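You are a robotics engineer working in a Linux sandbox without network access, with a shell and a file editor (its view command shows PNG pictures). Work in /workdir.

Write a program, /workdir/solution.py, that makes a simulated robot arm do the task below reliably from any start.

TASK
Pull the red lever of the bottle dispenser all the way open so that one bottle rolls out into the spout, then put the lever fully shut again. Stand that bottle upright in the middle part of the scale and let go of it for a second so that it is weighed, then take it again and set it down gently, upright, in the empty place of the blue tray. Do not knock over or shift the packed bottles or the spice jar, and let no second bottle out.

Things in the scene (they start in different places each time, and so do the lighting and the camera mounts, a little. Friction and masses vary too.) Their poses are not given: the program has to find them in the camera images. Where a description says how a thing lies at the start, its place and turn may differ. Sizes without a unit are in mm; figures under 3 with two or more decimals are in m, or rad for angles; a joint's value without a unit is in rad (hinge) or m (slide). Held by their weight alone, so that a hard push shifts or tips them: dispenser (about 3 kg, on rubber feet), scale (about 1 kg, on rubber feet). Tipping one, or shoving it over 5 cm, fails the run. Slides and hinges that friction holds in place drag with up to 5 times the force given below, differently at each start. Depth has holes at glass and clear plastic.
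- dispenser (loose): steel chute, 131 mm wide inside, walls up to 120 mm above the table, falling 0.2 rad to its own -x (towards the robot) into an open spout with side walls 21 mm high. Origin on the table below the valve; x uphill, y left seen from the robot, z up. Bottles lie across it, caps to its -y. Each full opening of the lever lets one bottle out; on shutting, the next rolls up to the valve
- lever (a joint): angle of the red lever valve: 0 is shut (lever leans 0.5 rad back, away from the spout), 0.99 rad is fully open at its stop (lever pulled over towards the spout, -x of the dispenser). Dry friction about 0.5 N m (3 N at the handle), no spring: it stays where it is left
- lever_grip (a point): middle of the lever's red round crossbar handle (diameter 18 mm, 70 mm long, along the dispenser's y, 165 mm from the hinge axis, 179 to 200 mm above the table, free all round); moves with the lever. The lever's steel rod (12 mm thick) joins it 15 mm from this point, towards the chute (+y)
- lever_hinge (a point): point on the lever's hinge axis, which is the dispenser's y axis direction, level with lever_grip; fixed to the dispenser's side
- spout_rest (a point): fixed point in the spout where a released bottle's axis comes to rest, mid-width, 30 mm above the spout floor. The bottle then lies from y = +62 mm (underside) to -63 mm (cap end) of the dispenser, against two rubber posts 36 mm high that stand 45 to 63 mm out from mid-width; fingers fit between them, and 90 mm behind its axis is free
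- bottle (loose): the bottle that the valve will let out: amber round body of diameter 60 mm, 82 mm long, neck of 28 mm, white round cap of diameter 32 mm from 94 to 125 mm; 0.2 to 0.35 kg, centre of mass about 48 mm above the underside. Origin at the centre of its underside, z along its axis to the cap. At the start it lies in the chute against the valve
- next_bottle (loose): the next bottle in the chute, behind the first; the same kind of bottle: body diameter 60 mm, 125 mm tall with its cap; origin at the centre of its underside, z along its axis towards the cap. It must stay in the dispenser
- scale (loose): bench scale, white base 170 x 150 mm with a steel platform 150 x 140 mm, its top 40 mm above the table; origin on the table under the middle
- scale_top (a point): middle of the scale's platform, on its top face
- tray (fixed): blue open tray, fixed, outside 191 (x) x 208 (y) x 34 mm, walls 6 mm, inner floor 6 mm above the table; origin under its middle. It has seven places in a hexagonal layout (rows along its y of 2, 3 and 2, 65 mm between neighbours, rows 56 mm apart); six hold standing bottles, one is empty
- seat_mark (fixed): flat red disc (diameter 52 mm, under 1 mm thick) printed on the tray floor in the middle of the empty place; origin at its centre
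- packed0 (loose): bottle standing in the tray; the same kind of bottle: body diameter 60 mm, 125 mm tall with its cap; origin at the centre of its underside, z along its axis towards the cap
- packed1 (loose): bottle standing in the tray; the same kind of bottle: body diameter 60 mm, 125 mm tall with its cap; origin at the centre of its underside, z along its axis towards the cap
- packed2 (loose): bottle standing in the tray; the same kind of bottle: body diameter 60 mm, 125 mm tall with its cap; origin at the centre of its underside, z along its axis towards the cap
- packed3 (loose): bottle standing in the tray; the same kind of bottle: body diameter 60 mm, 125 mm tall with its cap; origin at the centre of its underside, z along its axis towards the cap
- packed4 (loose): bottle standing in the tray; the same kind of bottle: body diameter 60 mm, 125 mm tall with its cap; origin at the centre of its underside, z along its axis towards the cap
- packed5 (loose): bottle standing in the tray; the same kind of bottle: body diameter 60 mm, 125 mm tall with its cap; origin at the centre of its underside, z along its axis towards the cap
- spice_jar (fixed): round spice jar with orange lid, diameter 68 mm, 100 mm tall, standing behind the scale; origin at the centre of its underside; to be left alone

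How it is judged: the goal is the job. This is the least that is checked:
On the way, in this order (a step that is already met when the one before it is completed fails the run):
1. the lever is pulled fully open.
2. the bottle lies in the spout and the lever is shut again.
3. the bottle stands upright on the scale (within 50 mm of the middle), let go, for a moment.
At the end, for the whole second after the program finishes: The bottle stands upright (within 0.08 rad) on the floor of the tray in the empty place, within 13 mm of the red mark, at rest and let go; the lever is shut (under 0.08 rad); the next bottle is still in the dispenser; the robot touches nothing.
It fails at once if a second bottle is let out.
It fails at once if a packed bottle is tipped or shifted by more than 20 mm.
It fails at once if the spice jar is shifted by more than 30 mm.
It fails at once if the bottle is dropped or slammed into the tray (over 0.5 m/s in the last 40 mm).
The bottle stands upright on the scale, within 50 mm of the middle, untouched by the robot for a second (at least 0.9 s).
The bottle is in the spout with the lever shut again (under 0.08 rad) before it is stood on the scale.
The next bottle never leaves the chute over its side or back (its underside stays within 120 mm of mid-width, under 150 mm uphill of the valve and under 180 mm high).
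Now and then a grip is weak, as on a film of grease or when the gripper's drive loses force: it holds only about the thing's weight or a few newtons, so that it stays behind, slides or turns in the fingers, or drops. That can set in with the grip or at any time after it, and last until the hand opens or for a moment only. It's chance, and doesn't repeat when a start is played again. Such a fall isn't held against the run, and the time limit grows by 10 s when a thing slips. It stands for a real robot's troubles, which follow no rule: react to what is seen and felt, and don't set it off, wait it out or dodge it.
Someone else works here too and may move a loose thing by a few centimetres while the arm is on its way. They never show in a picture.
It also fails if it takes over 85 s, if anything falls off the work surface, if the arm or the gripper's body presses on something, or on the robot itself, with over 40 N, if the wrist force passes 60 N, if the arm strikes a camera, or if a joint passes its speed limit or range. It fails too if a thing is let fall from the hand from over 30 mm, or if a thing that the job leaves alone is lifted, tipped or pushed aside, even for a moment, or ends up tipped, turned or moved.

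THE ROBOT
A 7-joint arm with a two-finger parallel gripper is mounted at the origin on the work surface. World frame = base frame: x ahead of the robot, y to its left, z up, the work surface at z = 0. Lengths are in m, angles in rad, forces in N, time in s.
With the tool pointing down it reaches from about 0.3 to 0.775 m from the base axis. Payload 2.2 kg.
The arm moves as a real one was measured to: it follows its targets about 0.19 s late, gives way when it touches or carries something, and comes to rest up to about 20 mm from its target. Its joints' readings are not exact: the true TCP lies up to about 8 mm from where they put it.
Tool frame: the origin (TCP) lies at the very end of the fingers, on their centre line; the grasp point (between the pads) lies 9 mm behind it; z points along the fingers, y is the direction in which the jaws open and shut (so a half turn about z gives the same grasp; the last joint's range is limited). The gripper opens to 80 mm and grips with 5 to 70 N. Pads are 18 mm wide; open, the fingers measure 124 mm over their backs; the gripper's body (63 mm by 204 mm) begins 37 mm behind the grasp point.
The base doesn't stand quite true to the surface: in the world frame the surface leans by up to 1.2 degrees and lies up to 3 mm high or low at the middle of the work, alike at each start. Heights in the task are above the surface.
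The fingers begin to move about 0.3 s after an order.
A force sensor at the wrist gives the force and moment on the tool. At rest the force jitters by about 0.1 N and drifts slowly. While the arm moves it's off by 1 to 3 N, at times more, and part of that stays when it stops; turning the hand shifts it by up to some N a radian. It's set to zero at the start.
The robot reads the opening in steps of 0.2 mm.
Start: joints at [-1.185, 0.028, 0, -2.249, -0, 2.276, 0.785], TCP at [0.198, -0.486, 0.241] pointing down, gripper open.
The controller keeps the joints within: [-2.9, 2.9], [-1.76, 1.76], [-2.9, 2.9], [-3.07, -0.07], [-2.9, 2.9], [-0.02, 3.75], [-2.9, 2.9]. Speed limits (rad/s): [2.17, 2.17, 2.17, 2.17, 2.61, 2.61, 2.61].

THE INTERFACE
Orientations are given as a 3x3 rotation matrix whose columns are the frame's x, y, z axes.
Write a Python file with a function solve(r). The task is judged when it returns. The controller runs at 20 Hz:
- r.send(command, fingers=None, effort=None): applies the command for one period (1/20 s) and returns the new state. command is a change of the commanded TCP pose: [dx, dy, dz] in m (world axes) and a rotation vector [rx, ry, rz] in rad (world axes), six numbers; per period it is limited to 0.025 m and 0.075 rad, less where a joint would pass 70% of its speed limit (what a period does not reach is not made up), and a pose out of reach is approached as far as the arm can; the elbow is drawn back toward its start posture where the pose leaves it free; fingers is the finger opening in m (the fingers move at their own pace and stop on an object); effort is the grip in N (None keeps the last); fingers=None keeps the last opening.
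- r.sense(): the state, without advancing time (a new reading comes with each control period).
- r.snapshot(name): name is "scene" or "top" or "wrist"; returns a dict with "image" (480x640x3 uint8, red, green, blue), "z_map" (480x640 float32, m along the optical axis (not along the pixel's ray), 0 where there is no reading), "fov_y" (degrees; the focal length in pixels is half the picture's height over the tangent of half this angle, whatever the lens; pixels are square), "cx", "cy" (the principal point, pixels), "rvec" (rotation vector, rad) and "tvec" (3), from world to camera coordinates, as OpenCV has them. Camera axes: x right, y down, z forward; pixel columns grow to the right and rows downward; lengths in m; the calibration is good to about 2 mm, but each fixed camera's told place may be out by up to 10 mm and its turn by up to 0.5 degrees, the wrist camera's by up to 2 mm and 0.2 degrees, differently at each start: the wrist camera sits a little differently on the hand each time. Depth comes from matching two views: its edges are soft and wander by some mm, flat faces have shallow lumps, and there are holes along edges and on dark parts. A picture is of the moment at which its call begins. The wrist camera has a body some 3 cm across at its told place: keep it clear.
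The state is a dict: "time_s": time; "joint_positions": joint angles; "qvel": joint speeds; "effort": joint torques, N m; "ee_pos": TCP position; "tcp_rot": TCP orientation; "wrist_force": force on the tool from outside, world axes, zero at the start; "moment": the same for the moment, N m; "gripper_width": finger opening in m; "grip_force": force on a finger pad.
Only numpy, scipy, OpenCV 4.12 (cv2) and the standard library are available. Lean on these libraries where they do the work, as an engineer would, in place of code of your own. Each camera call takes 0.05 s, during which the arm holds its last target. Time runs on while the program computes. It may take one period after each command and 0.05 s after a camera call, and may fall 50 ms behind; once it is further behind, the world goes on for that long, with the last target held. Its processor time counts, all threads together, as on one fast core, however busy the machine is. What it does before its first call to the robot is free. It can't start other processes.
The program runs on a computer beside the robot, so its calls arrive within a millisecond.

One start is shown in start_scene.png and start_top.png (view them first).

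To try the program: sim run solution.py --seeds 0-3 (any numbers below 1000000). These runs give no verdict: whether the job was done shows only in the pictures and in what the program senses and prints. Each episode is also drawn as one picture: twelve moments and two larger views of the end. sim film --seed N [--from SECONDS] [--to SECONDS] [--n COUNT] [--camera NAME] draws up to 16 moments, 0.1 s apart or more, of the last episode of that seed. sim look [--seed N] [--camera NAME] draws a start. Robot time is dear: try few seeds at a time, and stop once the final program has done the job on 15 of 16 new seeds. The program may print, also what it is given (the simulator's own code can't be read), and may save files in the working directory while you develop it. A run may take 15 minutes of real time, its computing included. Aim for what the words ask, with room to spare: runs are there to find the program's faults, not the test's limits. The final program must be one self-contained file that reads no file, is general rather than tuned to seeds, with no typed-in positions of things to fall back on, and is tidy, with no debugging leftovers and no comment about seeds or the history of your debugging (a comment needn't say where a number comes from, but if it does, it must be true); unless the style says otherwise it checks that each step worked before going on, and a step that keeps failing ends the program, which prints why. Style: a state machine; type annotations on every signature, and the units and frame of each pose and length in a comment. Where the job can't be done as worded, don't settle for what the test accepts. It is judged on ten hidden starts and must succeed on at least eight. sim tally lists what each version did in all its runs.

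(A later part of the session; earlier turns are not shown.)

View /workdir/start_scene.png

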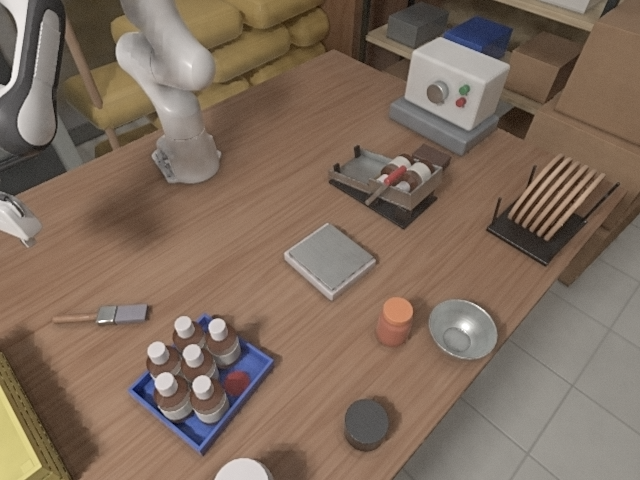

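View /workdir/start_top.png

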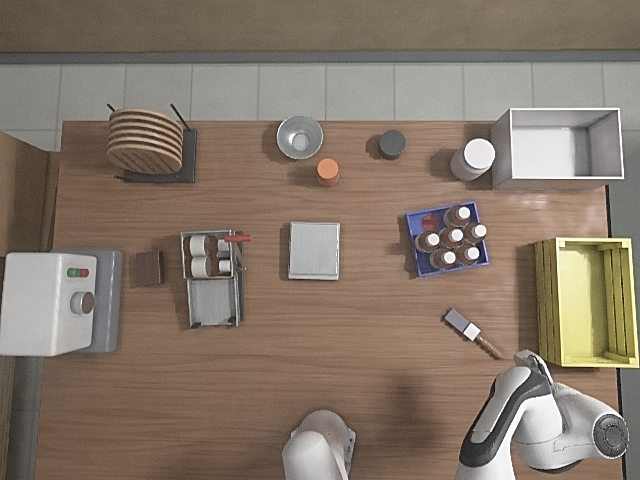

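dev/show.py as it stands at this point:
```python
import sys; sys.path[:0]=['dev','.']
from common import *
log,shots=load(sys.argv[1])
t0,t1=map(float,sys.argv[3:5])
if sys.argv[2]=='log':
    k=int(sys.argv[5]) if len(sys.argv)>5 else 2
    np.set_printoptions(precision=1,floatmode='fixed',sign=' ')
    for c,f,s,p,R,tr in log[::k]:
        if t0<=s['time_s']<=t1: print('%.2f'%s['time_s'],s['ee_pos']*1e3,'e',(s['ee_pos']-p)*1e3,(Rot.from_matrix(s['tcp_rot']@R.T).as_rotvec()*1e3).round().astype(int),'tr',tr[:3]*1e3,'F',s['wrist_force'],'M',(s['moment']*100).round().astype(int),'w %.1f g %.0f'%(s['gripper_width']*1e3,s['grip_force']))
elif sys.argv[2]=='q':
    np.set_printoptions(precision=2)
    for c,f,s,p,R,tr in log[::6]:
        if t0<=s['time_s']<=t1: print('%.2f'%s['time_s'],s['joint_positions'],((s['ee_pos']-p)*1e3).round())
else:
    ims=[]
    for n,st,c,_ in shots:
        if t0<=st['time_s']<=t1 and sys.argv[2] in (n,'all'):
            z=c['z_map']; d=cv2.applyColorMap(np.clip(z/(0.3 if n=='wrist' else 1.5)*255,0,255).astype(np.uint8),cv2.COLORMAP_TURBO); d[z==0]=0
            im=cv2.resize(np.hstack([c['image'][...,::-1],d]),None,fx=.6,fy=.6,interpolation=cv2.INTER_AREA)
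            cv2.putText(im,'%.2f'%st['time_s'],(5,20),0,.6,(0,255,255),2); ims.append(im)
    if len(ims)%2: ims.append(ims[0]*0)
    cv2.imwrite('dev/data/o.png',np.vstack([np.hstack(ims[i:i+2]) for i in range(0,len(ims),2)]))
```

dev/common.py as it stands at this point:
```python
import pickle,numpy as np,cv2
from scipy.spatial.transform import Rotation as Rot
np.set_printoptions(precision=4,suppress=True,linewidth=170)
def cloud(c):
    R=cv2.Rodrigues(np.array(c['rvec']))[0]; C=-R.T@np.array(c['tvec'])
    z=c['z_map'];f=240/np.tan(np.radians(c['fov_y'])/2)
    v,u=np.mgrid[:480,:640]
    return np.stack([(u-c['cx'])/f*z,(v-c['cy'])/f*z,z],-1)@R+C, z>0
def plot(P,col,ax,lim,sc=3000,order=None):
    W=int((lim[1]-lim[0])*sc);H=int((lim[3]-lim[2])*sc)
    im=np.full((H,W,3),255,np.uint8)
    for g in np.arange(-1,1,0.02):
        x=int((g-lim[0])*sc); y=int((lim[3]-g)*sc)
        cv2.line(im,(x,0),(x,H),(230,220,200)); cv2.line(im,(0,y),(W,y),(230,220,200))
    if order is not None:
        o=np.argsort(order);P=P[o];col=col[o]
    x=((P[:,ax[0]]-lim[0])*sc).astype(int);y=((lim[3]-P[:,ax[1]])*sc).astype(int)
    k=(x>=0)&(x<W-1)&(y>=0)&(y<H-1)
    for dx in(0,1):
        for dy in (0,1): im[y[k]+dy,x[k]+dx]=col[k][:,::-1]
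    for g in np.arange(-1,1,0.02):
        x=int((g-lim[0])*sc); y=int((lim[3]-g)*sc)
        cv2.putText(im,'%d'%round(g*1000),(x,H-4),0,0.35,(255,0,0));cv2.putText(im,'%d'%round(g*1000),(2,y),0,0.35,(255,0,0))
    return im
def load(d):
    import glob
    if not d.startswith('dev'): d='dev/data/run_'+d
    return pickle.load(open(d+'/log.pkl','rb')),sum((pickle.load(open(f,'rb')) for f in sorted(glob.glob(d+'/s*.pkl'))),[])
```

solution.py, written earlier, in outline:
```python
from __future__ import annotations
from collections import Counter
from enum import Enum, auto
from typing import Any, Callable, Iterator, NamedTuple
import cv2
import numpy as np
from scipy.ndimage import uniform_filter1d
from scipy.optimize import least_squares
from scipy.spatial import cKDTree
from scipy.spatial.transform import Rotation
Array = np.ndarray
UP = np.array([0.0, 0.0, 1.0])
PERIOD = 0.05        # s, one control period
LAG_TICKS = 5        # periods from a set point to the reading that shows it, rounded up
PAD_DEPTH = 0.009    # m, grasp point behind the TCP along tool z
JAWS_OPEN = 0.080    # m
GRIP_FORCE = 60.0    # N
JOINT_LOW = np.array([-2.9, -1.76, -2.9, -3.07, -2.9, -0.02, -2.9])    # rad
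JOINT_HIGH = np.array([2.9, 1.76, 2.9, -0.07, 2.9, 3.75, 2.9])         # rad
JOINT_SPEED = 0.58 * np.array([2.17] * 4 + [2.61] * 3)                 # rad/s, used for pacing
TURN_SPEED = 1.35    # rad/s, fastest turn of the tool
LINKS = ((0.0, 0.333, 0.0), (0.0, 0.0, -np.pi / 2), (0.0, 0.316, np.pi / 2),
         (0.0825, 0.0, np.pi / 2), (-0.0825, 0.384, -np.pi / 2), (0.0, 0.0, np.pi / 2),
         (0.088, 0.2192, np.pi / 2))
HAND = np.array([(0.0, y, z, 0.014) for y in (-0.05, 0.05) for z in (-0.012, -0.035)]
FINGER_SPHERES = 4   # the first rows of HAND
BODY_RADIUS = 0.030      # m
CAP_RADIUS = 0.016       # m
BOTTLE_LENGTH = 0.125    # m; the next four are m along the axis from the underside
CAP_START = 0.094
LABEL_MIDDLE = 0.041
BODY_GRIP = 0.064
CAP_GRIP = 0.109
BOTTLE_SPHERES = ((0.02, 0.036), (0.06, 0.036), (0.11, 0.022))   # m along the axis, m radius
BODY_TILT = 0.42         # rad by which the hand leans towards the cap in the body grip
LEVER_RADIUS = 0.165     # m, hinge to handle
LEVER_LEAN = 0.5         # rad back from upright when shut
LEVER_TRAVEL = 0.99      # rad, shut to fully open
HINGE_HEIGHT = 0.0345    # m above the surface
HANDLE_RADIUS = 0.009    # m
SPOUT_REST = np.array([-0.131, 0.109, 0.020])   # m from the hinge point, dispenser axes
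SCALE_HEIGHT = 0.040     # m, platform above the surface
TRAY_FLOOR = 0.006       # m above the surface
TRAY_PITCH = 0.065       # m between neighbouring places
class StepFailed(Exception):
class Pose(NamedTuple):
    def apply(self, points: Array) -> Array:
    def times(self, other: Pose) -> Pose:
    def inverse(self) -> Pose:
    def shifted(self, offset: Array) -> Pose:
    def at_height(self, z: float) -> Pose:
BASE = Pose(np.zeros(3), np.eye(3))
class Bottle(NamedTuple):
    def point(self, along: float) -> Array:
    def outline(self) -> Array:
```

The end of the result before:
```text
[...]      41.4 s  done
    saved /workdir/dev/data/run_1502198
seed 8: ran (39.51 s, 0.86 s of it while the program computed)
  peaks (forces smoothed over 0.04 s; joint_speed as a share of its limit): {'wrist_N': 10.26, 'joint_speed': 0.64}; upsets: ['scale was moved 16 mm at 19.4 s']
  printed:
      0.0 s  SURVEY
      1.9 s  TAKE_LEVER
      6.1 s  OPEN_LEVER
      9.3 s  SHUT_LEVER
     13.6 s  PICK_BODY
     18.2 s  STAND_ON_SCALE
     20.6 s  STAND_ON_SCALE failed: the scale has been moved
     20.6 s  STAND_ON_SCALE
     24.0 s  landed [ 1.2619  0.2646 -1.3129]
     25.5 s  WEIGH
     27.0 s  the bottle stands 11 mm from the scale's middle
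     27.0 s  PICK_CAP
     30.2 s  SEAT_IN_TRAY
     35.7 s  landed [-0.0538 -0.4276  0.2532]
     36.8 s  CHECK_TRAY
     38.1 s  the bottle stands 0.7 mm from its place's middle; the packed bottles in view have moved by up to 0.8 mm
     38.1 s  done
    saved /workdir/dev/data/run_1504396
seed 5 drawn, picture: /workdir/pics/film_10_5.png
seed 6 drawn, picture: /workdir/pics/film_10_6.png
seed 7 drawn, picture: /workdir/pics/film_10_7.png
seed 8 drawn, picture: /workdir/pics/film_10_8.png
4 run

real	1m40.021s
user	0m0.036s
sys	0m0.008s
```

```bash
cd /workdir; python3 dev/show.py 1502198 log 5 18.2 3 | cut -c1-150; echo; python3 dev/show.py 1502198 log 23 26 2| cut -c1-150; echo; python3 dev/show.py 1502198 log 35.5 40.4 2| cut -c1-150; python3 dev/show.py 1502198 wrist 5.5 17.5
```

View /workdir/dev/data/o.png

```text
5.11 [ 591.7  202.7  178.7] e [ 0.8 -0.1 12.8] [-1  1  9] tr [ 1.6 -0.4 -1.1] F [-0.6 -0.0  0.3] M [ 2  5  1] w 60.0 g 0
5.31 [ 590.9  201.7  164.3] e [ 0.4 -0.8  1.4] [-3  2 11] tr [ 1.4 -0.2 -1.9] F [-1.3 -1.1 -1.0] M [ 3  7  2] w 60.0 g 0
5.46 [ 591.3  201.1  159.6] e [ 0.7 -1.4 -3.2] [-6  2 11] tr [ 1.4  0.2 -0.7] F [-0.5 -0.1 -0.5] M [ 2  7  0] w 60.0 g 0
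5.61 [ 591.8  201.5  159.3] e [ 1.2 -1.0 -3.6] [-5  0  8] tr [ 1.0  0.6  1.0] F [-0.8 -0.1 -0.7] M [ 2  6  1] w 60.0 g 0
5.76 [ 591.5  202.4  159.1] e [ 1.0 -0.1 -3.7] [-2  1  1] tr [ 0.5  0.8  2.7] F [-0.9 -0.3 -0.1] M [ 1  6  1] w 49.1 g 0
5.91 [ 591.7  202.9  160.4] e [ 1.1  0.4 -2.4] [-2 -1 -3] tr [ 0.1  0.7  4.4] F [-1.0 -0.3  0.0] M [ 1  6  1] w 34.4 g 0
6.06 [ 592.0  203.4  162.3] e [ 1.4  0.9 -0.5] [-2 -4 -7] tr [-0.5  0.5  5.2] F [-1.1 -0.2 -0.2] M [-1  8  2] w 23.9 g 0
6.26 [ 591.7  204.5  162.9] e [ 4.3 -4.8 -1.1] [-1 -3  5] tr [-0.6  0.0  5.2] F [-0.8 -0.3  0.1] M [-3  6  1] w 22.9 g 0
6.41 [ 590.1  208.7  162.7] e [11.7 -1.1 -5.5] [ 1 -2  6] tr [-0.6 -0.0  5.1] F [-0.8 -0.6 -0.4] M [ 2  7  0] w 22.9 g 0
6.56 [ 587.7  211.1  164.1] e [22.1  0.8 -6.1] [ 1 -2  6] tr [-0.6 -0.3  5.8] F [ 5.0  0.8 -3.8] M [  20 -106    6] w 23.1 g 3
6.71 [ 583.9  211.4  166.2] e [31.3  0.5 -5.0] [ 2 -6  5] tr [-0.8 -0.9  7.8] F [ 6.2  0.1 -3.5] M [   7 -131    7] w 23.1 g 3
6.86 [ 574.4  211.7  171.0] e [35.2  0.2 -3.3] [ 2 -4  4] tr [-0.9 -1.5  9.2] F [ 6.8 -0.5 -2.5] M [   5 -132    5] w 23.1 g 3
7.01 [ 561.9  212.0  176.2] e [36.3 -0.1 -2.0] [ 1 -3  7] tr [-1.0 -2.1  8.7] F [ 6.2 -0.1 -1.9] M [   3 -136    6] w 23.1 g 4
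7.16 [ 549.1  212.4  180.5] e [37.0 -0.3 -0.8] [ 2 -5  9] tr [-1.1 -2.6  7.5] F [ 6.0  0.2 -0.8] M [   6 -138    7] w 23.1 g 4
7.31 [ 535.6  212.9  183.7] e [37.1 -0.4  0.4] [ 1 -5  7] tr [-1.2 -3.0  6.2] F [ 6.7  0.2  0.4] M [   9 -139    6] w 23.1 g 4
7.46 [ 521.7  213.4  186.0] e [36.8 -0.5  1.7] [ 0 -3  4] tr [-1.2 -3.4  4.9] F [ 6.1 -0.1 -0.0] M [   9 -139    6] w 23.1 g 3
7.61 [ 508.0  213.8  187.0] e [36.4 -0.6  3.0] [ 0 -2  3] tr [-1.3 -3.7  3.6] F [ 5.9  0.7  1.3] M [  11 -136    7] w 23.1 g 3
7.76 [ 494.2  214.3  186.9] e [35.6 -0.6  4.2] [ 0 -2  2] tr [-1.3 -4.0  2.4] F [ 5.9  0.6  1.2] M [  14 -129    7] w 23.1 g 3
7.91 [ 480.4  214.8  185.6] e [34.5 -0.6  5.5] [ 0 -1  1] tr [-1.4 -4.3  1.3] F [ 5.4  0.7  2.0] M [  15 -123    6] w 23.1 g 3
8.06 [ 466.9  215.3  183.2] e [33.1 -0.6  6.6] [ 0 -1  1] tr [-1.4 -4.6  0.2] F [ 3.9  0.9  3.3] M [  17 -116    6] w 23.1 g 3
8.21 [ 453.8  215.7  179.7] e [28.7 -0.4  5.6] [ 0 -1  1] tr [-1.5 -4.8 -0.8] F [ 4.3  1.2  2.3] M [  22 -110    6] w 23.1 g 3
8.36 [ 442.4  216.1  175.8] e [21.7 -0.2  4.2] [-1  1  1] tr [-1.5 -5.1 -1.7] F [ 4.6  0.8  0.9] M [ 31 -98   8] w 23.1 g 2
8.51 [ 435.4  216.3  172.8] e [ 17.2   0.0   4.6] [ 0  0  1] tr [-1.5 -5.3 -1.9] F [ 3.6  1.9  2.8] M [ 42 -92   8] w 23.1 g 2
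8.66 [ 432.8  216.3  171.5] e [ 16.9   0.0   5.5] [ 2 -4  0] tr [-1.6 -5.5 -2.3] F [ 5.5  2.7  2.8] M [  63 -123   11] w 23.1 g 3
8.81 [ 432.6  216.2  171.2] e [19.1 -0.2  5.4] [ 4 -9  0] tr [-1.6 -5.7 -3.9] F [ 5.7  1.9  5.5] M [  42 -134   10] w 23.1 g 3
8.96 [ 432.5  216.2  171.1] e [21.4 -0.3  5.3] [  4 -10  -1] tr [-1.6 -5.9 -6.2] F [ 6.6  1.8  6.8] M [  38 -155   10] w 23.1 g 4
9.11 [ 432.4  216.1  170.8] e [23.6 -0.5  5.1] [  4 -10  -1] tr [-1.6 -6.1 -8.5] F [ 7.4  1.8  7.7] M [  33 -176   11] w 23.1 g 4
9.26 [ 432.5  216.0  170.7] e [-1.9  0.0 -0.1] [ 0 -1  0] tr [-1.6 -6.2 -9.3] F [ 6.2  2.5  6.1] M [  52 -149   10] w 23.1 g 4
9.46 [ 433.7  210.8  166.6] e [-0.8 -4.8 -3.5] [ -3   6 -12] tr [-1.4 -5.7 -8.9] F [-1.1 -0.9 -0.8] M [-2  7  0] w 22.9 g 0
9.61 [ 433.4  208.4  162.7] e [-1.7 -4.4 -1.7] [ -7   4 -25] tr [-0.7 -3.4 -6.1] F [-1.0  0.1 -0.2] M [ 0  5  1] w 22.9 g 0
9.76 [ 433.0  209.1  162.5] e [-2.8 -2.9  1.4] [ -7   2 -21] tr [ 0.1 -1.0 -2.9] F [-0.8 -0.6 -0.3] M [-3  1  2] w 22.9 g 0
9.91 [ 433.0  209.4  162.6] e [-8.1 -2.5 -2.1] [-7  3 -9] tr [ 0.3  0.3 -2.1] F [-0.7 -0.2  0.2] M [ 0  7  1] w 22.9 g 0
10.06 [ 435.3  209.7  163.5] e [-16.5  -2.0  -5.2] [-3  1 -3] tr [ 0.5  1.3 -2.4] F [-1.3  0.1 -0.5] M [  0  11   1] w 22.9 g 0
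10.21 [ 438.8  209.8  164.7] e [-25.6  -1.5  -6.7] [-1  4 -2] tr [ 0.7  2.1 -2.0] F [-9.8 -1.5  0.2] M [-29 180   4] w 23.1 g 4
10.36 [ 442.1  209.6  166.5] e [-35.5  -1.3  -5.6] [-5 11  0] tr [ 0.8  2.9 -0.1] F [-12.3  -2.5   1.7] M [-47 225   3] w 23.1 g 5
10.51 [ 453.0  209.3  172.1] e [-38.0  -1.3  -4.0] [-2  5  0] tr [ 1.0  3.7  1.2] F [-11.4  -3.6   2.9] M [-54 215   5] w 23.1 g 5
10.66 [ 466.5  208.9  177.8] e [-37.9  -1.4  -2.9] [ 0 -1 -1] tr [ 1.1  4.5  0.4] F [-11.2  -2.9   4.7] M [-68 211   7] w 23.1 g 5
10.81 [ 480.6  208.5  182.4] e [-37.3  -1.5  -1.9] [-1 -2 -1] tr [ 1.3  5.4 -1.1] F [-11.4  -4.3   5.0] M [-87 206   6] w 23.1 g 5
10.96 [ 495.6  208.0  185.9] e [-35.9  -1.6  -0.8] [-2 -2  0] tr [ 1.5  6.3 -2.4] F [-8.8 -4.6  4.1] M [-98 188   6] w 23.1 g 4
11.11 [ 510.8  207.5  187.9] e [-34.1  -1.7   0.3] [-2 -3 -1] tr [ 1.7  7.2 -3.5] F [-8.6 -4.5  3.2] M [-105  172    7] w 23.1 g 4
11.26 [ 525.8  207.0  188.6] e [-32.4  -1.8   1.4] [-1 -3 -1] tr [ 1.9  8.2 -4.3] F [-8.3 -5.5  5.2] M [-102  157    7] w 23.1 g 3
11.41 [ 540.3  207.1  187.6] e [-30.8  -1.3   2.2] [-1 -2 -1] tr [ 2.0  9.1 -4.7] F [-7.6 -5.3  3.5] M [-104  146    9] w 23.1 g 3
11.56 [ 554.3  207.6  185.3] e [-29.4  -0.4   2.8] [-1 -1 -1] tr [ 2.2  9.8 -4.8] F [-7.4 -5.5  3.5] M [-104  137    7] w 23.1 g 3
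11.71 [ 567.6  208.0  182.1] e [-27.1   0.3   2.4] [-1 -1 -1] tr [ 2.2 10.1 -4.6] F [-7.3 -4.8  3.7] M [-101  129    8] w 23.1 g 3
11.86 [ 579.7  207.6  178.3] e [-21.7   0.2   1.0] [-1  1 -1] tr [ 2.2 10.3 -4.1] F [-6.3 -4.8  2.5] M [-102  120   10] w 23.1 g 3
12.01 [ 588.9  207.3  174.7] e [-15.6   0.1   0.1] [-1  1 -1] tr [ 2.3 10.5 -3.1] F [-5.8 -5.3  2.1] M [-109  117    8] w 23.1 g 3
12.16 [ 594.0  207.4  172.4] e [-13.0   0.2   0.8] [-1  2 -1] tr [ 2.3 10.6 -1.6] F [-5.8 -5.2  2.1] M [-109  122    9] w 23.1 g 3
12.31 [ 595.4  207.7  171.6] e [-14.0   0.6   1.3] [-2  6  0] tr [ 2.2 10.6 -0.6] F [-7.9 -5.4  2.4] M [-113  162   10] w 23.1 g 4
12.46 [ 595.5  207.6  171.5] e [ 2.0 -0.1  0.0] [ 0  0  0] tr [ 2.2 10.6 -0.6] F [-9.9 -6.1  4.5] M [-122  203   10] w 23.1 g 5
12.61 [ 595.1  207.9  171.4] e [ 1.7  0.2 -0.1] [ 0  1  0] tr [ 2.2 10.6 -0.6] F [-3.6 -3.4  0.7] M [-62  71   7] w 23.1 g 2
12.76 [ 593.8  211.5  171.1] e [ 0.3  3.8 -0.4] [ 4  3  3] tr [ 2.2 10.6 -0.6] F [-0.9 -0.1 -0.1] M [ 0  4  2] w 22.9 g 0
12.91 [ 592.8  214.2  171.1] e [-0.6  6.5 -0.4] [ 5  3  6] tr [ 2.2 10.6 -0.6] F [-1.0  0.3  0.3] M [ 1  6  1] w 22.9 g 0
13.06 [ 592.7  214.5  171.1] e [-0.7  6.8 -0.4] [ 5  3  6] tr [ 2.2 10.6 -0.6] F [-0.8 -0.2  0.0] M [ 0  5  2] w 33.8 g 0
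13.21 [ 592.7  214.5  171.1] e [-0.6  6.7 -9.4] [ 5  3  6] tr [ 2.3  8.3 -0.4] F [-0.8 -0.3 -0.0] M [-2  5 -1] w 48.7 g 0
13.36 [ 593.6  214.8  172.4] e [  0.6   6.6 -29.1] [ 6  1  6] tr [ 2.2  5.9  0.3] F [-0.9 -0.7 -1.0] M [ 1  6  1] w 63.6 g 0
13.51 [ 597.1  215.5  185.0] e [  4.3   7.0 -37.5] [ 10 -11   5] tr [ 2.1  5.1  1.1] F [-0.9 -0.4 -1.6] M [ 0  5  1] w 77.7 g 0
13.66 [ 596.8  214.5  211.7] e [  4.1   5.8 -19.8] [ 7 -8  3] tr [-0.2  2.5  6.5] F [-1.4 -1.6 -1.3] M [ 1  4  2] w 79.8 g 0
13.86 [ 593.6  212.7  240.7] e [10.5 -1.5  9.5] [-11  -5   0] tr [-1.5  0.7  5.8] F [-1.1 -0.3  0.8] M [ 0  8  1] w 80.0 g 0
14.01 [ 588.7  213.3  237.3] e [ 31.3 -15.8   6.8] [-58  22  -8] tr [-1.7  0.3  4.4] F [-0.7 -1.2 -0.4] M [-13   0   1] w 80.0 g 0
14.16 [ 573.8  226.9  223.3] e [ 60.6 -27.7  -5.9] [-104   53  -19] tr [-1.7  0.3  4.4] F [-0.3 -0.7 -0.6] M [-22  -9   1] w 80.0 g 0
14.31 [ 541.0  257.8  220.7] e [ 80.1 -27.1  -7.0] [-118   60  -17] tr [-1.7  0.3  4.4] F [-0.2 -0.3 -2.1] M [-29  -8  -1] w 80.0 g 0
14.46 [ 485.8  294.6  228.9] e [ 68.4 -15.2  13.4] [-100   59   -8] tr [-1.7  0.3  4.4] F [-1.1 -0.9 -0.4] M [-29   9   1] w 80.0 g 0
14.61 [ 427.4  322.3  226.0] e [34.7 -1.5 35.3] [-53  41   0] tr [-1.7  0.3  4.4] F [-2.6  1.7 -1.1] M [-32  28   8] w 80.0 g 0
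14.76 [ 387.3  329.6  202.0] e [  1.5   2.1  36.1] [-13  19   1] tr [-1.7  0.3  4.4] F [-2.4  0.7 -0.2] M [-53  37   9] w 80.0 g 0
14.91 [ 374.9  326.2  176.6] e [-11.1  -0.9  24.4] [-1 12  0] tr [-0.1  0.5  3.5] F [-1.5  0.1  2.5] M [-59  26   5] w 80.0 g 0
15.11 [ 381.1  325.0  154.3] e [-4.9 -7.5  6.5] [-12  11 -15] tr [ 3.9  2.1  0.9] F [-0.8 -0.7  0.2] M [-66  22   2] w 80.0 g 0
15.26 [ 386.0  330.4  147.3] e [-0.2 -1.9 13.2] [-1 10 -6] tr [ 5.3  2.7  0.9] F [-0.0 -0.1 -0.1] M [-58  19   0] w 80.0 g 0
15.46 [ 385.9  332.6  137.8] e [-0.2  0.6 18.7] [ 7  3  4] tr [ 5.0  2.8  0.4] F [-0.5  0.3 -0.2] M [-59  22   1] w 80.0 g 0
15.66 [ 382.3  331.9  121.5] e [-3.7 -0.1 16.1] [ 1  0  3] tr [ 5.6  2.8 -1.3] F [-2.4 -1.2 -0.1] M [-59  24   3] w 80.0 g 0
15.81 [ 383.0  332.0  107.8] e [-3.2  0.2 14.8] [-3  3  2] tr [ 7.2  3.1 -3.2] F [-0.2 -0.8 -0.6] M [-61  24   2] w 80.0 g 0
16.01 [ 386.4  332.7   91.4] e [  0.4   1.2  13.5] [-1  2  7] tr [ 7.8  3.0 -2.9] F [-2.1  0.3  0.0] M [-64  22   2] w 80.0 g 0
16.16 [ 386.8  332.0   80.9] e [  0.6   0.7  17.9] [ 3  1  2] tr [ 7.5  2.7 -2.8] F [-1.5 -0.3  0.8] M [-61  23   2] w 80.0 g 0
16.36 [ 385.9  330.7   65.1] e [-0.3 -0.4 14.0] [ 6  0  2] tr [ 7.6  2.7 -3.7] F [-1.1 -0.5 -1.2] M [-62  24   2] w 80.0 g 0
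16.56 [ 386.8  331.5   49.8] e [ 0.4  0.7  3.9] [ 3  1 -9] tr [ 7.6  2.9 -4.2] F [-0.5 -0.6 -0.0] M [-63  24   2] w 80.0 g 0
16.71 [ 387.4  332.8   42.8] e [ 0.9  2.1 -1.7] [ 2  4 -3] tr [ 7.2  2.5 -3.5] F [-0.4 -0.1 -0.6] M [-60  24   2] w 80.0 g 0
16.86 [ 387.4  333.1   41.4] e [ 1.0  2.3 -3.1] [ 3  4 -3] tr [ 6.6  1.6 -1.7] F [-0.9 -0.5 -0.2] M [-63  21   2] w 80.0 g 0
17.01 [ 387.8  332.6   41.4] e [ 1.4  1.8 -3.1] [ 2  2 -2] tr [ 6.0  0.6 -0.2] F [-0.6 -0.5  0.1] M [-61  23   2] w 77.7 g 0
17.16 [ 388.8  331.0   41.0] e [ 2.4  0.3 -3.5] [-1  1 -3] tr [ 5.2 -0.1  1.4] F [-0.7 -0.9  0.4] M [-63  21   3] w 64.4 g 0
17.31 [ 388.9  330.8   40.9] e [ 2.5  0.1 -3.6] [-5 -2 -1] tr [ 4.1 -0.3  3.1] F [-1.0 -0.7 -0.5] M [-67  33   4] w 59.2 g 60
17.46 [ 388.9  330.9   41.0] e [ 2.6  0.0 -8.0] [-8 -5  1] tr [ 3.1 -0.5  4.8] F [-1.1 -0.4 -2.1] M [-65  32   4] w 59.2 g 60
17.61 [ 390.1  330.7   42.7] e [  4.0  -0.4 -24.3] [-10 -11   3] tr [ 1.9 -0.8  6.5] F [-1.2 -0.5 -3.9] M [-92  39   4] w 59.2 g 60
17.76 [ 393.7  331.4   52.4] e [  7.9  -0.2 -37.1] [-12 -12   2] tr [ 0.8 -0.9  8.2] F [-0.5  0.1 -4.7] M [-99  34  -1] w 59.2 g 60
17.91 [ 396.5  334.1   75.9] e [ 10.9   2.3 -32.6] [ -6 -10   0] tr [-0.7 -1.4  9.9] F [ 0.2  0.7 -3.8] M [-93  30   2] w 59.2 g 60
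18.06 [ 393.9  335.0  104.2] e [  8.4   3.0 -10.3] [  1 -14  -1] tr [-5.2 -3.4 13.2] F [ 0.8  0.0 -2.0] M [-83  25  -1] w 59.2 g 60

23.00 [ 567.7   93.6  154.4] e [-1.4  1.4 18.6] [ 8  7 -3] tr [ 4.7  0.2  9.2] F [-1.0 -1.0 -2.8] M [-94 162  -5] w 59.2 g 60
23.10 [ 566.8   92.7  146.8] e [-2.4  0.6 17.5] [ 2  6 -3] tr [ 5.1  0.0  6.9] F [-0.7 -0.4 -3.0] M [-97 162  -3] w 59.2 g 60
23.25 [ 564.6   92.0  130.7] e [-4.6  0.1  8.3] [-4 10  1] tr [ 6.2  0.0  6.1] F [-0.9 -0.7 -3.2] M [-106  178   -1] w 59.2 g 60
23.35 [ 564.8   91.7  122.7] e [-4.5 -0.2  5.3] [-1 12  1] tr [ 7.7  0.2  6.7] F [-0.8 -1.4 -3.9] M [-105  178    0] w 59.2 g 60
23.50 [ 568.4   91.6  117.2] e [-0.9 -0.2  2.9] [ 0  9  0] tr [ 8.7  0.3  8.0] F [-0.4 -0.9 -4.2] M [-100  175   -4] w 59.2 g 60
23.60 [ 570.4   91.9  116.4] e [ 1.1  0.1  4.3] [ 0  5 -1] tr [ 8.8  0.4  8.3] F [ 0.0 -0.7 -2.8] M [-98 166  -5] w 59.2 g 60
23.70 [ 570.7   92.2  115.3] e [ 1.3  0.4  5.2] [ 1  3  0] tr [ 8.4  0.3  8.0] F [-0.5 -0.7 -3.0] M [-98 169  -2] w 59.2 g 60
23.85 [ 569.9   91.9  111.5] e [ 0.5  0.2  3.4] [ 0  2  0] tr [ 8.1  0.2  7.6] F [-0.5 -0.8 -3.4] M [-100  171   -3] w 59.2 g 60
23.95 [ 569.2   91.5  108.9] e [-0.2 -0.2  2.7] [ 0  3  0] tr [ 7.9  0.2  7.4] F [-0.5 -1.0 -3.7] M [-103  172   -2] w 59.2 g 60
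24.10 [ 568.5   91.5  106.0] e [-0.9 -0.1  1.8] [ 0  3  0] tr [ 8.1  0.3  7.7] F [-0.4 -1.2 -3.5] M [-102  174   -3] w 59.2 g 60
24.20 [ 568.4   91.5  104.9] e [-1.0 -0.1  2.7] [ 1  2  0] tr [ 8.4  0.3  7.9] F [-0.2 -1.2 -3.0] M [-100  172   -1] w 59.2 g 60
24.30 [ 568.7   91.5  104.1] e [-0.8 -0.1  3.9] [ 0  1  0] tr [ 8.7  0.4  8.0] F [-0.3 -0.9 -2.5] M [-100  170   -3] w 59.2 g 60
24.45 [ 569.2   91.7  102.2] e [-0.3  0.2  4.0] [ 0  0  0] tr [ 8.8  0.4  7.7] F [-0.8 -1.0 -3.1] M [-100  170   -4] w 59.2 g 60
24.55 [ 569.3   91.7  100.3] e [-0.2  0.2  4.1] [ 0  0  0] tr [ 8.9  0.4  7.3] F [-0.7 -1.0 -3.1] M [-100  170   -5] w 59.2 g 60
24.70 [ 570.6   91.9   99.7] e [ 1.0  0.5  5.5] [ 3 -5  0] tr [ 8.8  0.3  6.9] F [-1.1 -0.9  0.0] M [-73 135   0] w 59.2 g 60
24.80 [ 570.9   91.9   99.7] e [ 1.4  0.4  7.5] [ 4 -6  0] tr [ 8.4  0.2  5.8] F [-1.0 -0.8  1.3] M [-60 116   4] w 59.2 g 60
24.90 [ 571.1   92.0   99.6] e [ 0.2  0.1 -0.1] [ 0 -1  0] tr [ 8.4  0.2  5.8] F [-1.4 -1.3  1.7] M [-60 114   3] w 59.2 g 60
25.00 [ 571.7   92.1  100.1] e [ 0.8  0.2  0.4] [ 2 -3 -1] tr [ 8.4  0.2  5.8] F [-0.2 -0.7 -2.4] M [-97 161  -5] w 59.2 g 60
25.10 [ 571.7   92.0  100.1] e [ 0.8  0.1  0.4] [ 2 -3 -1] tr [ 8.4  0.2  5.8] F [-0.4 -0.9 -2.0] M [-91 159  -1] w 59.2 g 60
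25.20 [ 572.3   92.0  100.6] e [ 1.4  0.1  0.9] [ 3 -5 -1] tr [ 8.4  0.2  5.8] F [-0.4 -0.8  0.0] M [-71 122  -1] w 65.5 g 0
25.30 [ 573.4   92.2  101.5] e [ 2.5  0.3  1.8] [ 4 -7 -1] tr [ 8.4  0.2  5.8] F [-0.4 -1.0 -0.0] M [-71 120  -2] w 74.9 g 0
25.40 [ 574.0   92.3  102.0] e [ 3.1  0.4  2.3] [ 5 -9 -1] tr [ 8.4  0.2  5.8] F [-0.1 -0.9  0.0] M [-72 121  -2] w 79.5 g 0
25.50 [ 574.2   92.3  102.2] e [ 6.5  2.3  0.0] [  5 -10  -1] tr [ 7.4  0.0  5.1] F [-0.3 -0.7 -0.1] M [-71 122  -3] w 79.8 g 0
25.60 [ 574.2   91.9  102.2] e [13.8  6.0 -5.9] [  6 -10  -2] tr [ 6.4 -0.1  4.3] F [-0.3 -0.8  0.2] M [-70 120  -1] w 80.0 g 0
25.70 [ 573.2   89.9  101.4] e [ 19.8   7.8 -17.4] [ 5 -8 -5] tr [ 5.0 -0.2  3.8] F [ 0.4 -0.6  0.2] M [-71 120  -4] w 80.0 g 0
25.80 [ 569.3   86.2  101.9] e [ 18.5   5.4 -30.4] [  4  -5 -10] tr [ 2.5 -0.5  4.9] F [-0.4  0.0 -0.6] M [-73 130  -3] w 80.0 g 0
25.90 [ 563.9   82.8  109.1] e [ 13.4   1.8 -38.1] [  1 -10  -6] tr [-1.0 -1.0  7.9] F [-0.5 -0.4 -2.2] M [-76 132  -2] w 80.0 g 0
26.00 [ 559.1   80.1  124.6] e [  8.7  -1.2 -37.7] [ -6 -18   1] tr [-1.0 -1.0  7.9] F [-0.1 -0.9 -2.5] M [-75 132  -1] w 80.0 g 0

35.52 [ 669.1 -231.0  267.9] e [-1.1 -2.2  8.6] [ -1  -3 -10] tr [ 3.3  1.7  9.4] F [-0.6 -1.0 -2.7] M [-4  2  0] w 30.9 g 60
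35.67 [ 671.0 -226.4  264.5] e [  0.7   3.2  11.7] [ 6 -1 -3] tr [ 3.2  1.7  9.3] F [-1.3  0.1 -2.7] M [ 4  3  3] w 30.9 g 60
35.77 [ 670.9 -225.6  260.9] e [  0.6   4.3  14.6] [ 8  4 -2] tr [ 3.0  1.1  8.1] F [-0.9 -0.1 -3.0] M [ 1  3  2] w 30.9 g 60
35.92 [ 670.1 -226.3  250.7] e [-0.4  3.6 10.9] [10 15 -3] tr [ 3.1  0.2  7.2] F [-1.0  0.1 -3.1] M [ 1  4  3] w 30.9 g 60
36.02 [ 671.0 -227.6  243.7] e [  0.5   2.5  10.3] [ 9 15 -4] tr [ 3.2 -0.5  6.5] F [-1.4 -0.7 -4.1] M [-2  7  1] w 30.9 g 60
36.12 [ 672.7 -229.0  237.1] e [  2.1   1.3  10.2] [ 6  7 -4] tr [ 2.9 -0.9  6.6] F [-0.7 -1.1 -2.7] M [-3 -1  0] w 30.9 g 60
36.27 [ 672.4 -229.6  228.4] e [ 1.5 -0.1  8.0] [ 6  2 -5] tr [ 2.2 -1.0  7.1] F [-1.2 -0.8 -2.6] M [-3  4  2] w 30.9 g 60
36.37 [ 671.1 -229.2  224.8] e [  0.2   0.6  10.9] [ 7  5 -4] tr [ 1.7 -1.1  7.2] F [-0.7 -0.0 -3.3] M [ 1  6  0] w 30.9 g 60
36.52 [ 670.5 -228.7  218.4] e [  0.0   1.1  11.1] [ 3  4 -1] tr [ 1.7 -1.3  7.0] F [-1.2 -0.4 -3.0] M [ 1  4  1] w 30.9 g 60
36.62 [ 670.6 -228.7  213.1] e [  0.0   1.3  12.3] [ 2  3  0] tr [ 1.9 -1.6  6.1] F [-1.5 -1.0 -3.2] M [ 1  7  1] w 30.9 g 60
36.72 [ 670.6 -228.9  206.5] e [  0.1   1.3  12.2] [ 2  1  1] tr [ 2.0 -1.9  5.5] F [-1.0 -0.5 -3.2] M [ 1  7 -1] w 30.9 g 60
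36.87 [ 670.4 -229.8  195.5] e [-0.3 -0.2  7.8] [ 3  3  1] tr [ 2.0 -2.0  5.6] F [-1.7 -0.5 -3.4] M [ 1  7  1] w 30.9 g 60
36.97 [ 670.6 -230.1  190.2] e [-0.2 -0.3  8.9] [ 2  3  1] tr [ 2.1 -2.1  6.0] F [-0.8  0.1 -2.8] M [ 1  5  3] w 30.9 g 60
37.12 [ 670.9 -230.0  183.5] e [ 0.3 -0.3  8.8] [ 1  1  3] tr [ 2.1 -2.0  6.6] F [-0.3 -1.1 -3.2] M [-1  5  2] w 30.9 g 60
37.22 [ 670.7 -229.9  179.7] e [  0.2   0.0  11.4] [ 1  1  3] tr [ 2.0 -2.0  6.3] F [-0.9 -0.8 -2.3] M [ 0  4 -1] w 30.9 g 60
37.32 [ 670.5 -229.8  174.8] e [-0.1  0.3 13.0] [ 1  0  4] tr [ 2.0 -2.0  5.9] F [-0.8 -0.2 -2.6] M [ 1  8  1] w 30.9 g 60
37.47 [ 669.9 -230.0  164.7] e [-0.7 -0.1  9.4] [ 0  1  5] tr [ 2.2 -2.0  5.5] F [-1.5 -0.4 -3.9] M [ 1  8  1] w 30.9 g 60
37.57 [ 669.9 -230.0  158.6] e [-0.7  0.1  9.8] [ 1  1  5] tr [ 2.4 -2.0  5.4] F [-1.6 -0.5 -3.8] M [ 1  7  1] w 30.9 g 60
37.72 [ 670.4 -230.3  150.1] e [-0.2 -0.5  7.8] [ 0  1  5] tr [ 2.5 -2.0  5.9] F [-0.3 -0.1 -3.1] M [-1  5  3] w 30.9 g 60
37.82 [ 670.6 -230.5  145.6] e [-0.0 -0.5  9.8] [ 0  1  6] tr [ 2.6 -1.9  5.9] F [-0.4 -0.2 -2.7] M [ 0  6  1] w 30.9 g 60
37.92 [ 670.6 -230.4  141.1] e [-0.0 -0.2 11.8] [ 0  0  6] tr [ 2.6 -1.9  6.0] F [-1.2 -0.4 -1.6] M [ 1  4  0] w 30.9 g 60
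38.07 [ 670.2 -230.4  132.7] e [-0.3 -0.4  9.7] [ 0  0  6] tr [ 2.6 -1.8  5.8] F [-1.4 -0.0 -2.8] M [ 1  7  1] w 30.9 g 60
38.17 [ 670.1 -230.4  127.3] e [-0.5 -0.2  8.6] [ 1  0  7] tr [ 2.7 -1.7  5.4] F [-0.6  0.1 -2.7] M [ 1  6  2] w 30.9 g 60
38.32 [ 670.1 -230.3  119.2] e [-0.5 -0.1  3.3] [ 0  1  5] tr [ 2.9 -1.7  5.6] F [-0.5 -0.5 -2.5] M [ 1  7  0] w 30.9 g 60
38.42 [ 670.0 -230.3  115.6] e [-0.6 -0.0  1.7] [ 0  1  4] tr [ 3.0 -1.7  5.8] F [-1.1 -0.4 -3.4] M [ 1  7  0] w 30.9 g 60
38.52 [ 670.1 -230.3  113.9] e [-0.5  0.1  2.0] [ 0  1  3] tr [ 3.2 -1.6  6.4] F [-0.9 -0.4 -3.6] M [ 0  7  2] w 30.9 g 60
38.67 [ 670.2 -230.4  113.1] e [ 0.2  1.4  3.2] [-11   6   2] tr [ 3.3 -1.7  6.6] F [-0.6 -0.5 -2.8] M [ 0  6  2] w 30.9 g 60
38.77 [ 670.5 -230.7  112.7] e [ 0.4  1.1  4.8] [-9  3  1] tr [ 3.4 -1.7  6.3] F [-0.3 -0.3 -2.9] M [ 2  5  2] w 30.9 g 60
38.92 [ 670.0 -232.3  109.8] e [ 0.1  0.1  3.9] [-11   3  -2] tr [ 3.4 -1.7  5.9] F [-0.6 -0.3 -3.0] M [-4  8  2] w 30.9 g 60
39.02 [ 670.1 -233.0  108.4] e [ 0.1 -0.5  4.5] [-10   1  -4] tr [ 3.4 -1.5  5.5] F [-1.5 -0.2  1.7] M [  0  39   0] w 30.9 g 60
39.12 [ 670.1 -233.2  108.4] e [ 0.0 -0.3 -0.0] [ 3 -1 -1] tr [ 3.4 -1.5  5.5] F [-1.7  0.6  3.2] M [ 6 52 -2] w 30.9 g 60
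39.22 [ 670.2 -233.4  108.5] e [ 0.1 -0.5  0.1] [ 3 -2 -2] tr [ 3.4 -1.5  5.5] F [-1.5 -0.1  0.7] M [  4  36   2] w 30.9 g 60
39.32 [ 670.2 -233.4  108.5] e [ 0.1 -0.5  0.1] [ 3 -2 -2] tr [ 3.4 -1.5  5.5] F [-1.4 -0.1  0.6] M [ 4 36 -1] w 30.9 g 60
39.42 [ 670.7 -233.5  108.7] e [ 0.6 -0.6  0.3] [ 2 -4 -1] tr [ 3.4 -1.5  5.5] F [-0.6 -0.5  0.5] M [-1  6  0] w 37.2 g 0
39.52 [ 671.0 -233.7  108.9] e [ 0.9 -0.7  0.5] [ 1 -6 -1] tr [ 3.4 -1.5  5.5] F [-0.6 -0.5 -0.1] M [ 0  7  2] w 45.8 g 0
39.62 [ 671.1 -233.7  109.0] e [ 1.0 -0.7 -0.4] [ 1 -6 -1] tr [ 3.2 -1.4  5.4] F [-1.0 -0.2 -0.2] M [-2  7  2] w 47.8 g 0
39.72 [ 671.1 -233.7  108.9] e [ 1.1 -0.8 -5.5] [ 1 -6 -1] tr [ 2.9 -1.2  5.2] F [-1.0 -0.5  0.1] M [-3  7  3] w 47.9 g 0
39.82 [ 671.2 -233.7  109.2] e [  1.2  -1.0 -14.2] [ 0 -6  1] tr [ 2.6 -1.0  5.1] F [-0.8 -0.8 -0.3] M [-2  9  1] w 47.9 g 0
39.92 [ 672.0 -233.9  111.7] e [  2.1  -1.3 -21.6] [-2 -9  2] tr [ 2.2 -0.8  5.7] F [-1.1 -0.9 -0.2] M [  0  11   0] w 47.9 g 0
40.02 [ 674.0 -234.3  118.8] e [  4.2  -1.8 -23.6] [ -5 -18   2] tr [ 1.4 -0.5  7.3] F [-0.7 -1.7  0.9] M [-4  7 -1] w 47.9 g 0
40.12 [ 674.3 -234.1  129.9] e [  4.6  -1.7 -17.5] [ -5 -20   3] tr [-0.0  0.0  9.4] F [-1.3 -1.2 -0.2] M [ 0  6  1] w 47.9 g 0
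40.22 [ 672.5 -233.2  142.6] e [ 2.9 -0.9 -7.4] [ -2 -13   2] tr [-1.3  0.5 10.9] F [-0.4 -0.0  1.0] M [ 0  7  1] w 47.9 g 0
40.32 [ 671.0 -232.6  153.3] e [ 1.4 -0.4 -5.1] [ 0 -8  2] tr [-2.1  0.7 10.7] F [-1.2 -1.6  0.8] M [-1 10  1] w 47.9 g 0
```

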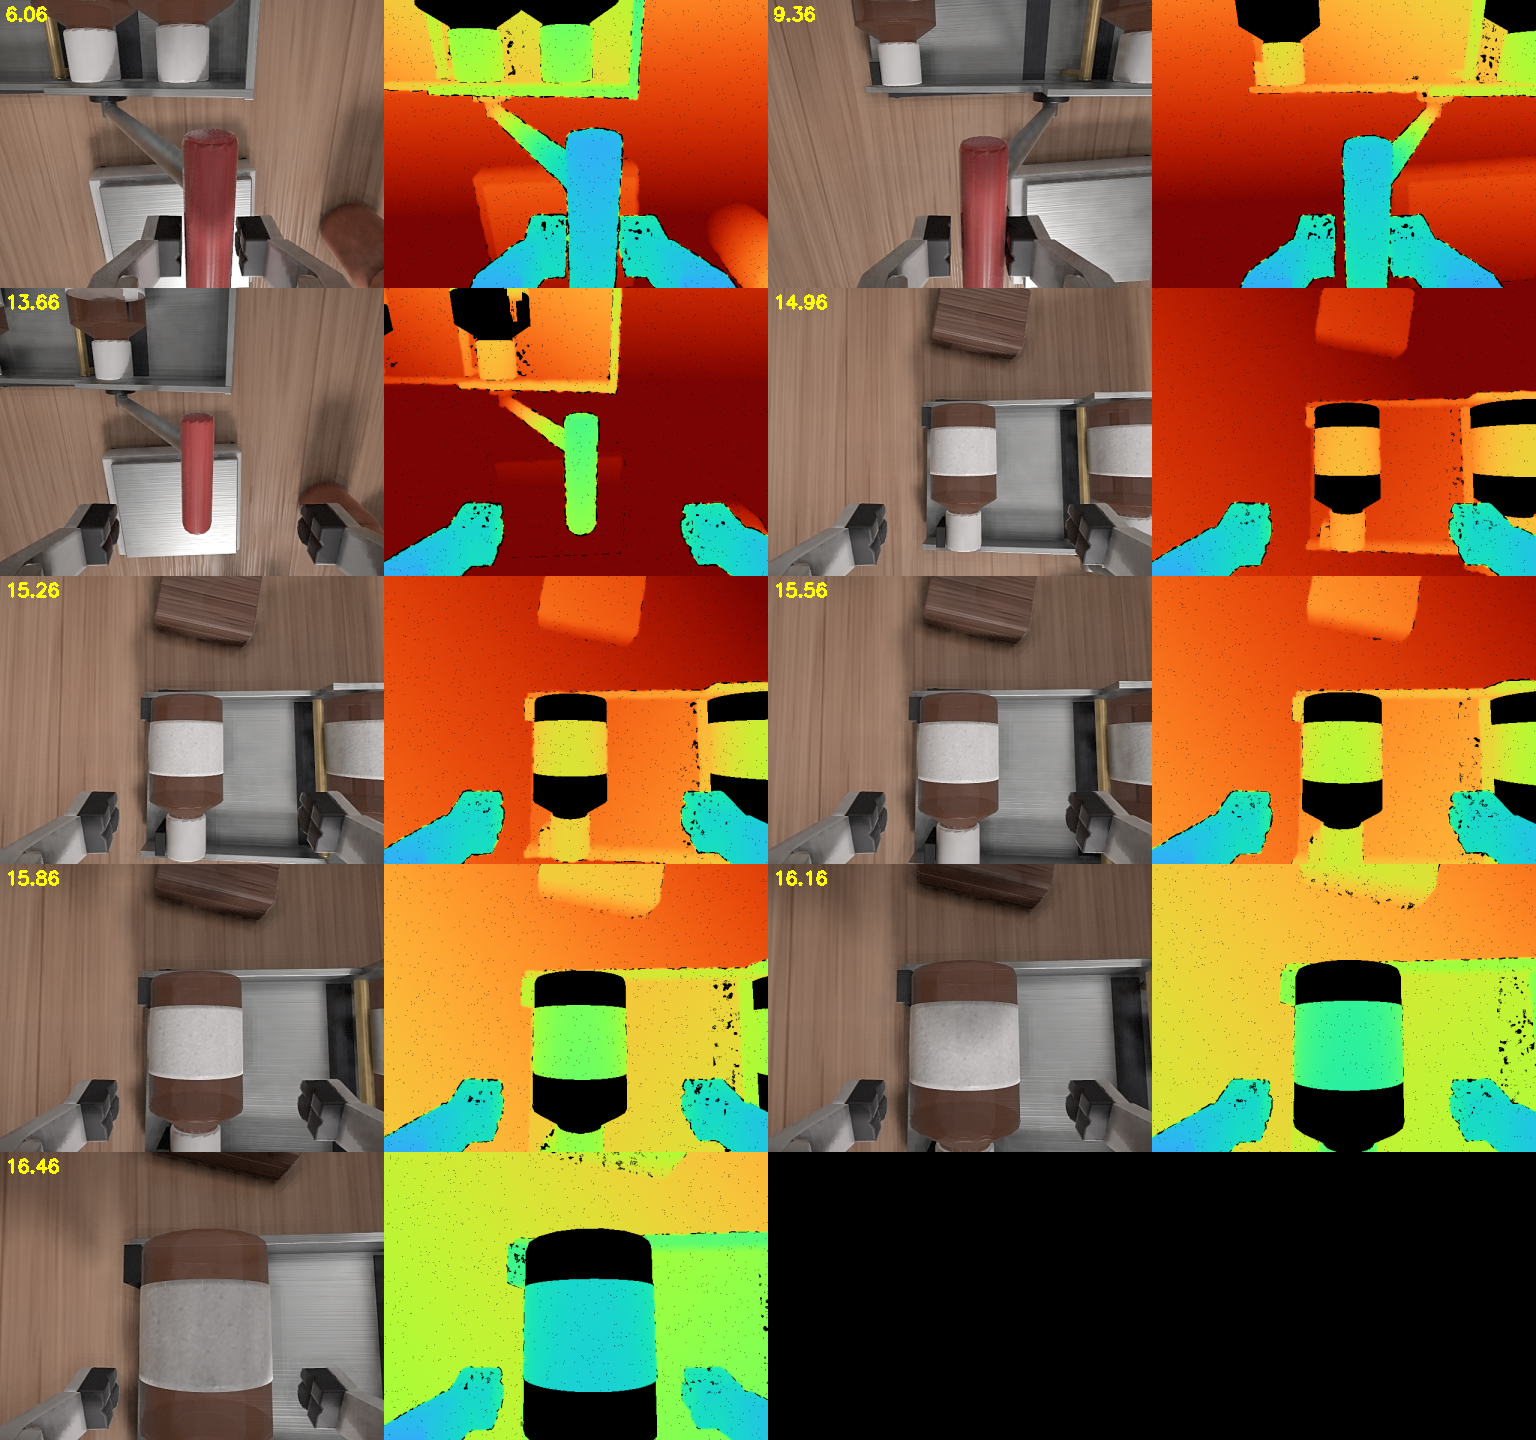

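```bash
cd /workdir; cat > dev/t3.py <<'EOF'
import sys,time; sys.path[:0]=['dev','.']
from common import *; import solution as s
log,shots=load(sys.argv[1])
for n,st,c,T in shots:
    if n!='wrist' or st['tcp_rot'][2,2]>-.75:continue
    T=s.Pose(*T); v=s.View(c,T,True); k=(v.valid&(np.abs(v.height)<.003))[::8,::8]; P=v.points[::8,::8][k]
    extra=''
    for px in v.blobs(v.red&v.between(.155,.225),3e-4):
        z=np.percentile(v.height[px],85)-.009; o=v.on_level(px,z).astype(np.float32); extra=(np.round(cv2.minAreaRect(o)[1],4),v.at_border(*px),s.find_handle(v))
    print('%.1f'%st['time_s'],k.sum(),np.sqrt(np.linalg.eigvalsh(np.cov(P[:,:2].T))[0]).round(3),v.table.R[:2,2],v.table.apply(np.r_[st['ee_pos'][:2],0])[2].round(4),extra)
EOF
python3 dev/t3.py 1502198
```

```text
0.0 4160 0.118 [0.0139 0.0246] 0.0063 
2.2 2778 0.132 [-0.0004  0.0308] 0.0031 
3.9 2531 0.102 [-0.0157  0.0234] -0.0013 (array([0.0735, 0.0173]), False, (array([0.5946, 0.2089, 0.18  ]), -0.02051805316006535))
4.0 2509 0.102 [-0.0156  0.0232] -0.0013 (array([0.0732, 0.0173]), False, (array([0.5946, 0.2088, 0.18  ]), -0.022450852375152833))
4.3 2590 0.104 [-0.0156  0.0235] -0.0012 (array([0.0727, 0.0174]), False, (array([0.5944, 0.2087, 0.1801]), -0.02152035288542772))
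4.6 2572 0.099 [-0.0153  0.0232] -0.0012 (array([0.0734, 0.0175]), False, (array([0.5941, 0.2089, 0.18  ]), -0.02115156161962052))
4.9 2401 0.085 [-0.0154  0.0223] -0.0012 (array([0.0757, 0.0175]), False, (array([0.5937, 0.209 , 0.18  ]), -0.024138694041991537))
5.2 2294 0.075 [-0.0151  0.0222] -0.0012 (array([0.0777, 0.0175]), False, (array([0.5934, 0.2088, 0.18  ]), -0.026830320261874974))
6.1 2287 0.068 [-0.015   0.0217] -0.001 (array([0.0657, 0.0178]), True, (array([0.5931, 0.2156, 0.1799]), -0.04049616551873687))
9.4 2214 0.08 [-0.0132  0.0168] -0.0012 (array([0.0688, 0.0204]), True, (array([0.4387, 0.2192, 0.1798]), -0.0290432133768567))
13.7 2466 0.096 [-0.015   0.0232] -0.0008 (array([0.0751, 0.0175]), False, (array([0.5955, 0.2086, 0.1792]), -0.021827440116166753))
15.0 2672 0.084 [-0.0135  0.0156] -0.0021 
15.3 2463 0.064 [-0.0133  0.0159] -0.0023 
15.6 2469 0.06 [-0.013  0.016] -0.0024 
15.9 2416 0.053 [-0.0131  0.0165] -0.0024 
16.2 2319 0.047 [-0.0127  0.0173] -0.0026 
16.5 2221 0.041 [-0.0126  0.0176] -0.0028 
18.2 2087 0.058 [-0.0128  0.0163] -0.0024 
30.2 3163 0.115 [-0.0122  0.0249] 0.0001 (array([0.0295, 0.0184]), True, None)
30.3 3152 0.115 [-0.0124  0.0246] 0.0001 (array([0.0297, 0.0183]), True, None)
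30.6 3131 0.115 [-0.0123  0.0249] 0.0001 (array([0.0277, 0.0183]), True, None)
30.9 3098 0.11 [-0.0125  0.0245] 0.0002 
31.2 2991 0.105 [-0.0124  0.0239] 0.0001 
31.5 2927 0.103 [-0.0123  0.0235] 0.0 
31.8 2661 0.092 [-0.0123  0.0228] 0.0 
33.4 2727 0.096 [-0.0124  0.023 ] 0.0001 
35.2 2610 0.119 [-0.0038  0.0334] 0.0038 
35.5 2477 0.118 [-0.0033  0.0342] 0.004 
35.8 2506 0.116 [-0.0033  0.0342] 0.0038 
36.1 2431 0.112 [-0.0034  0.0337] 0.004 
36.4 2364 0.11 [-0.0035  0.0334] 0.0039 
36.7 2240 0.107 [-0.0038  0.0335] 0.0039 
37.0 2063 0.105 [-0.0042  0.0333] 0.0039 
37.3 1896 0.102 [-0.0039  0.0328] 0.0038 
37.6 1651 0.099 [-0.0041  0.0325] 0.0039 
37.9 1363 0.096 [-0.004   0.0325] 0.0038 
38.2 977 0.093 [-0.0042  0.0322] 0.0038 
38.5 653 0.093 [-0.0097  0.0205] 0.0056 
38.8 651 0.086 [-0.0109  0.0151] 0.0063 
41.4 2757 0.134 [-0.0033  0.0345] 0.0038
```

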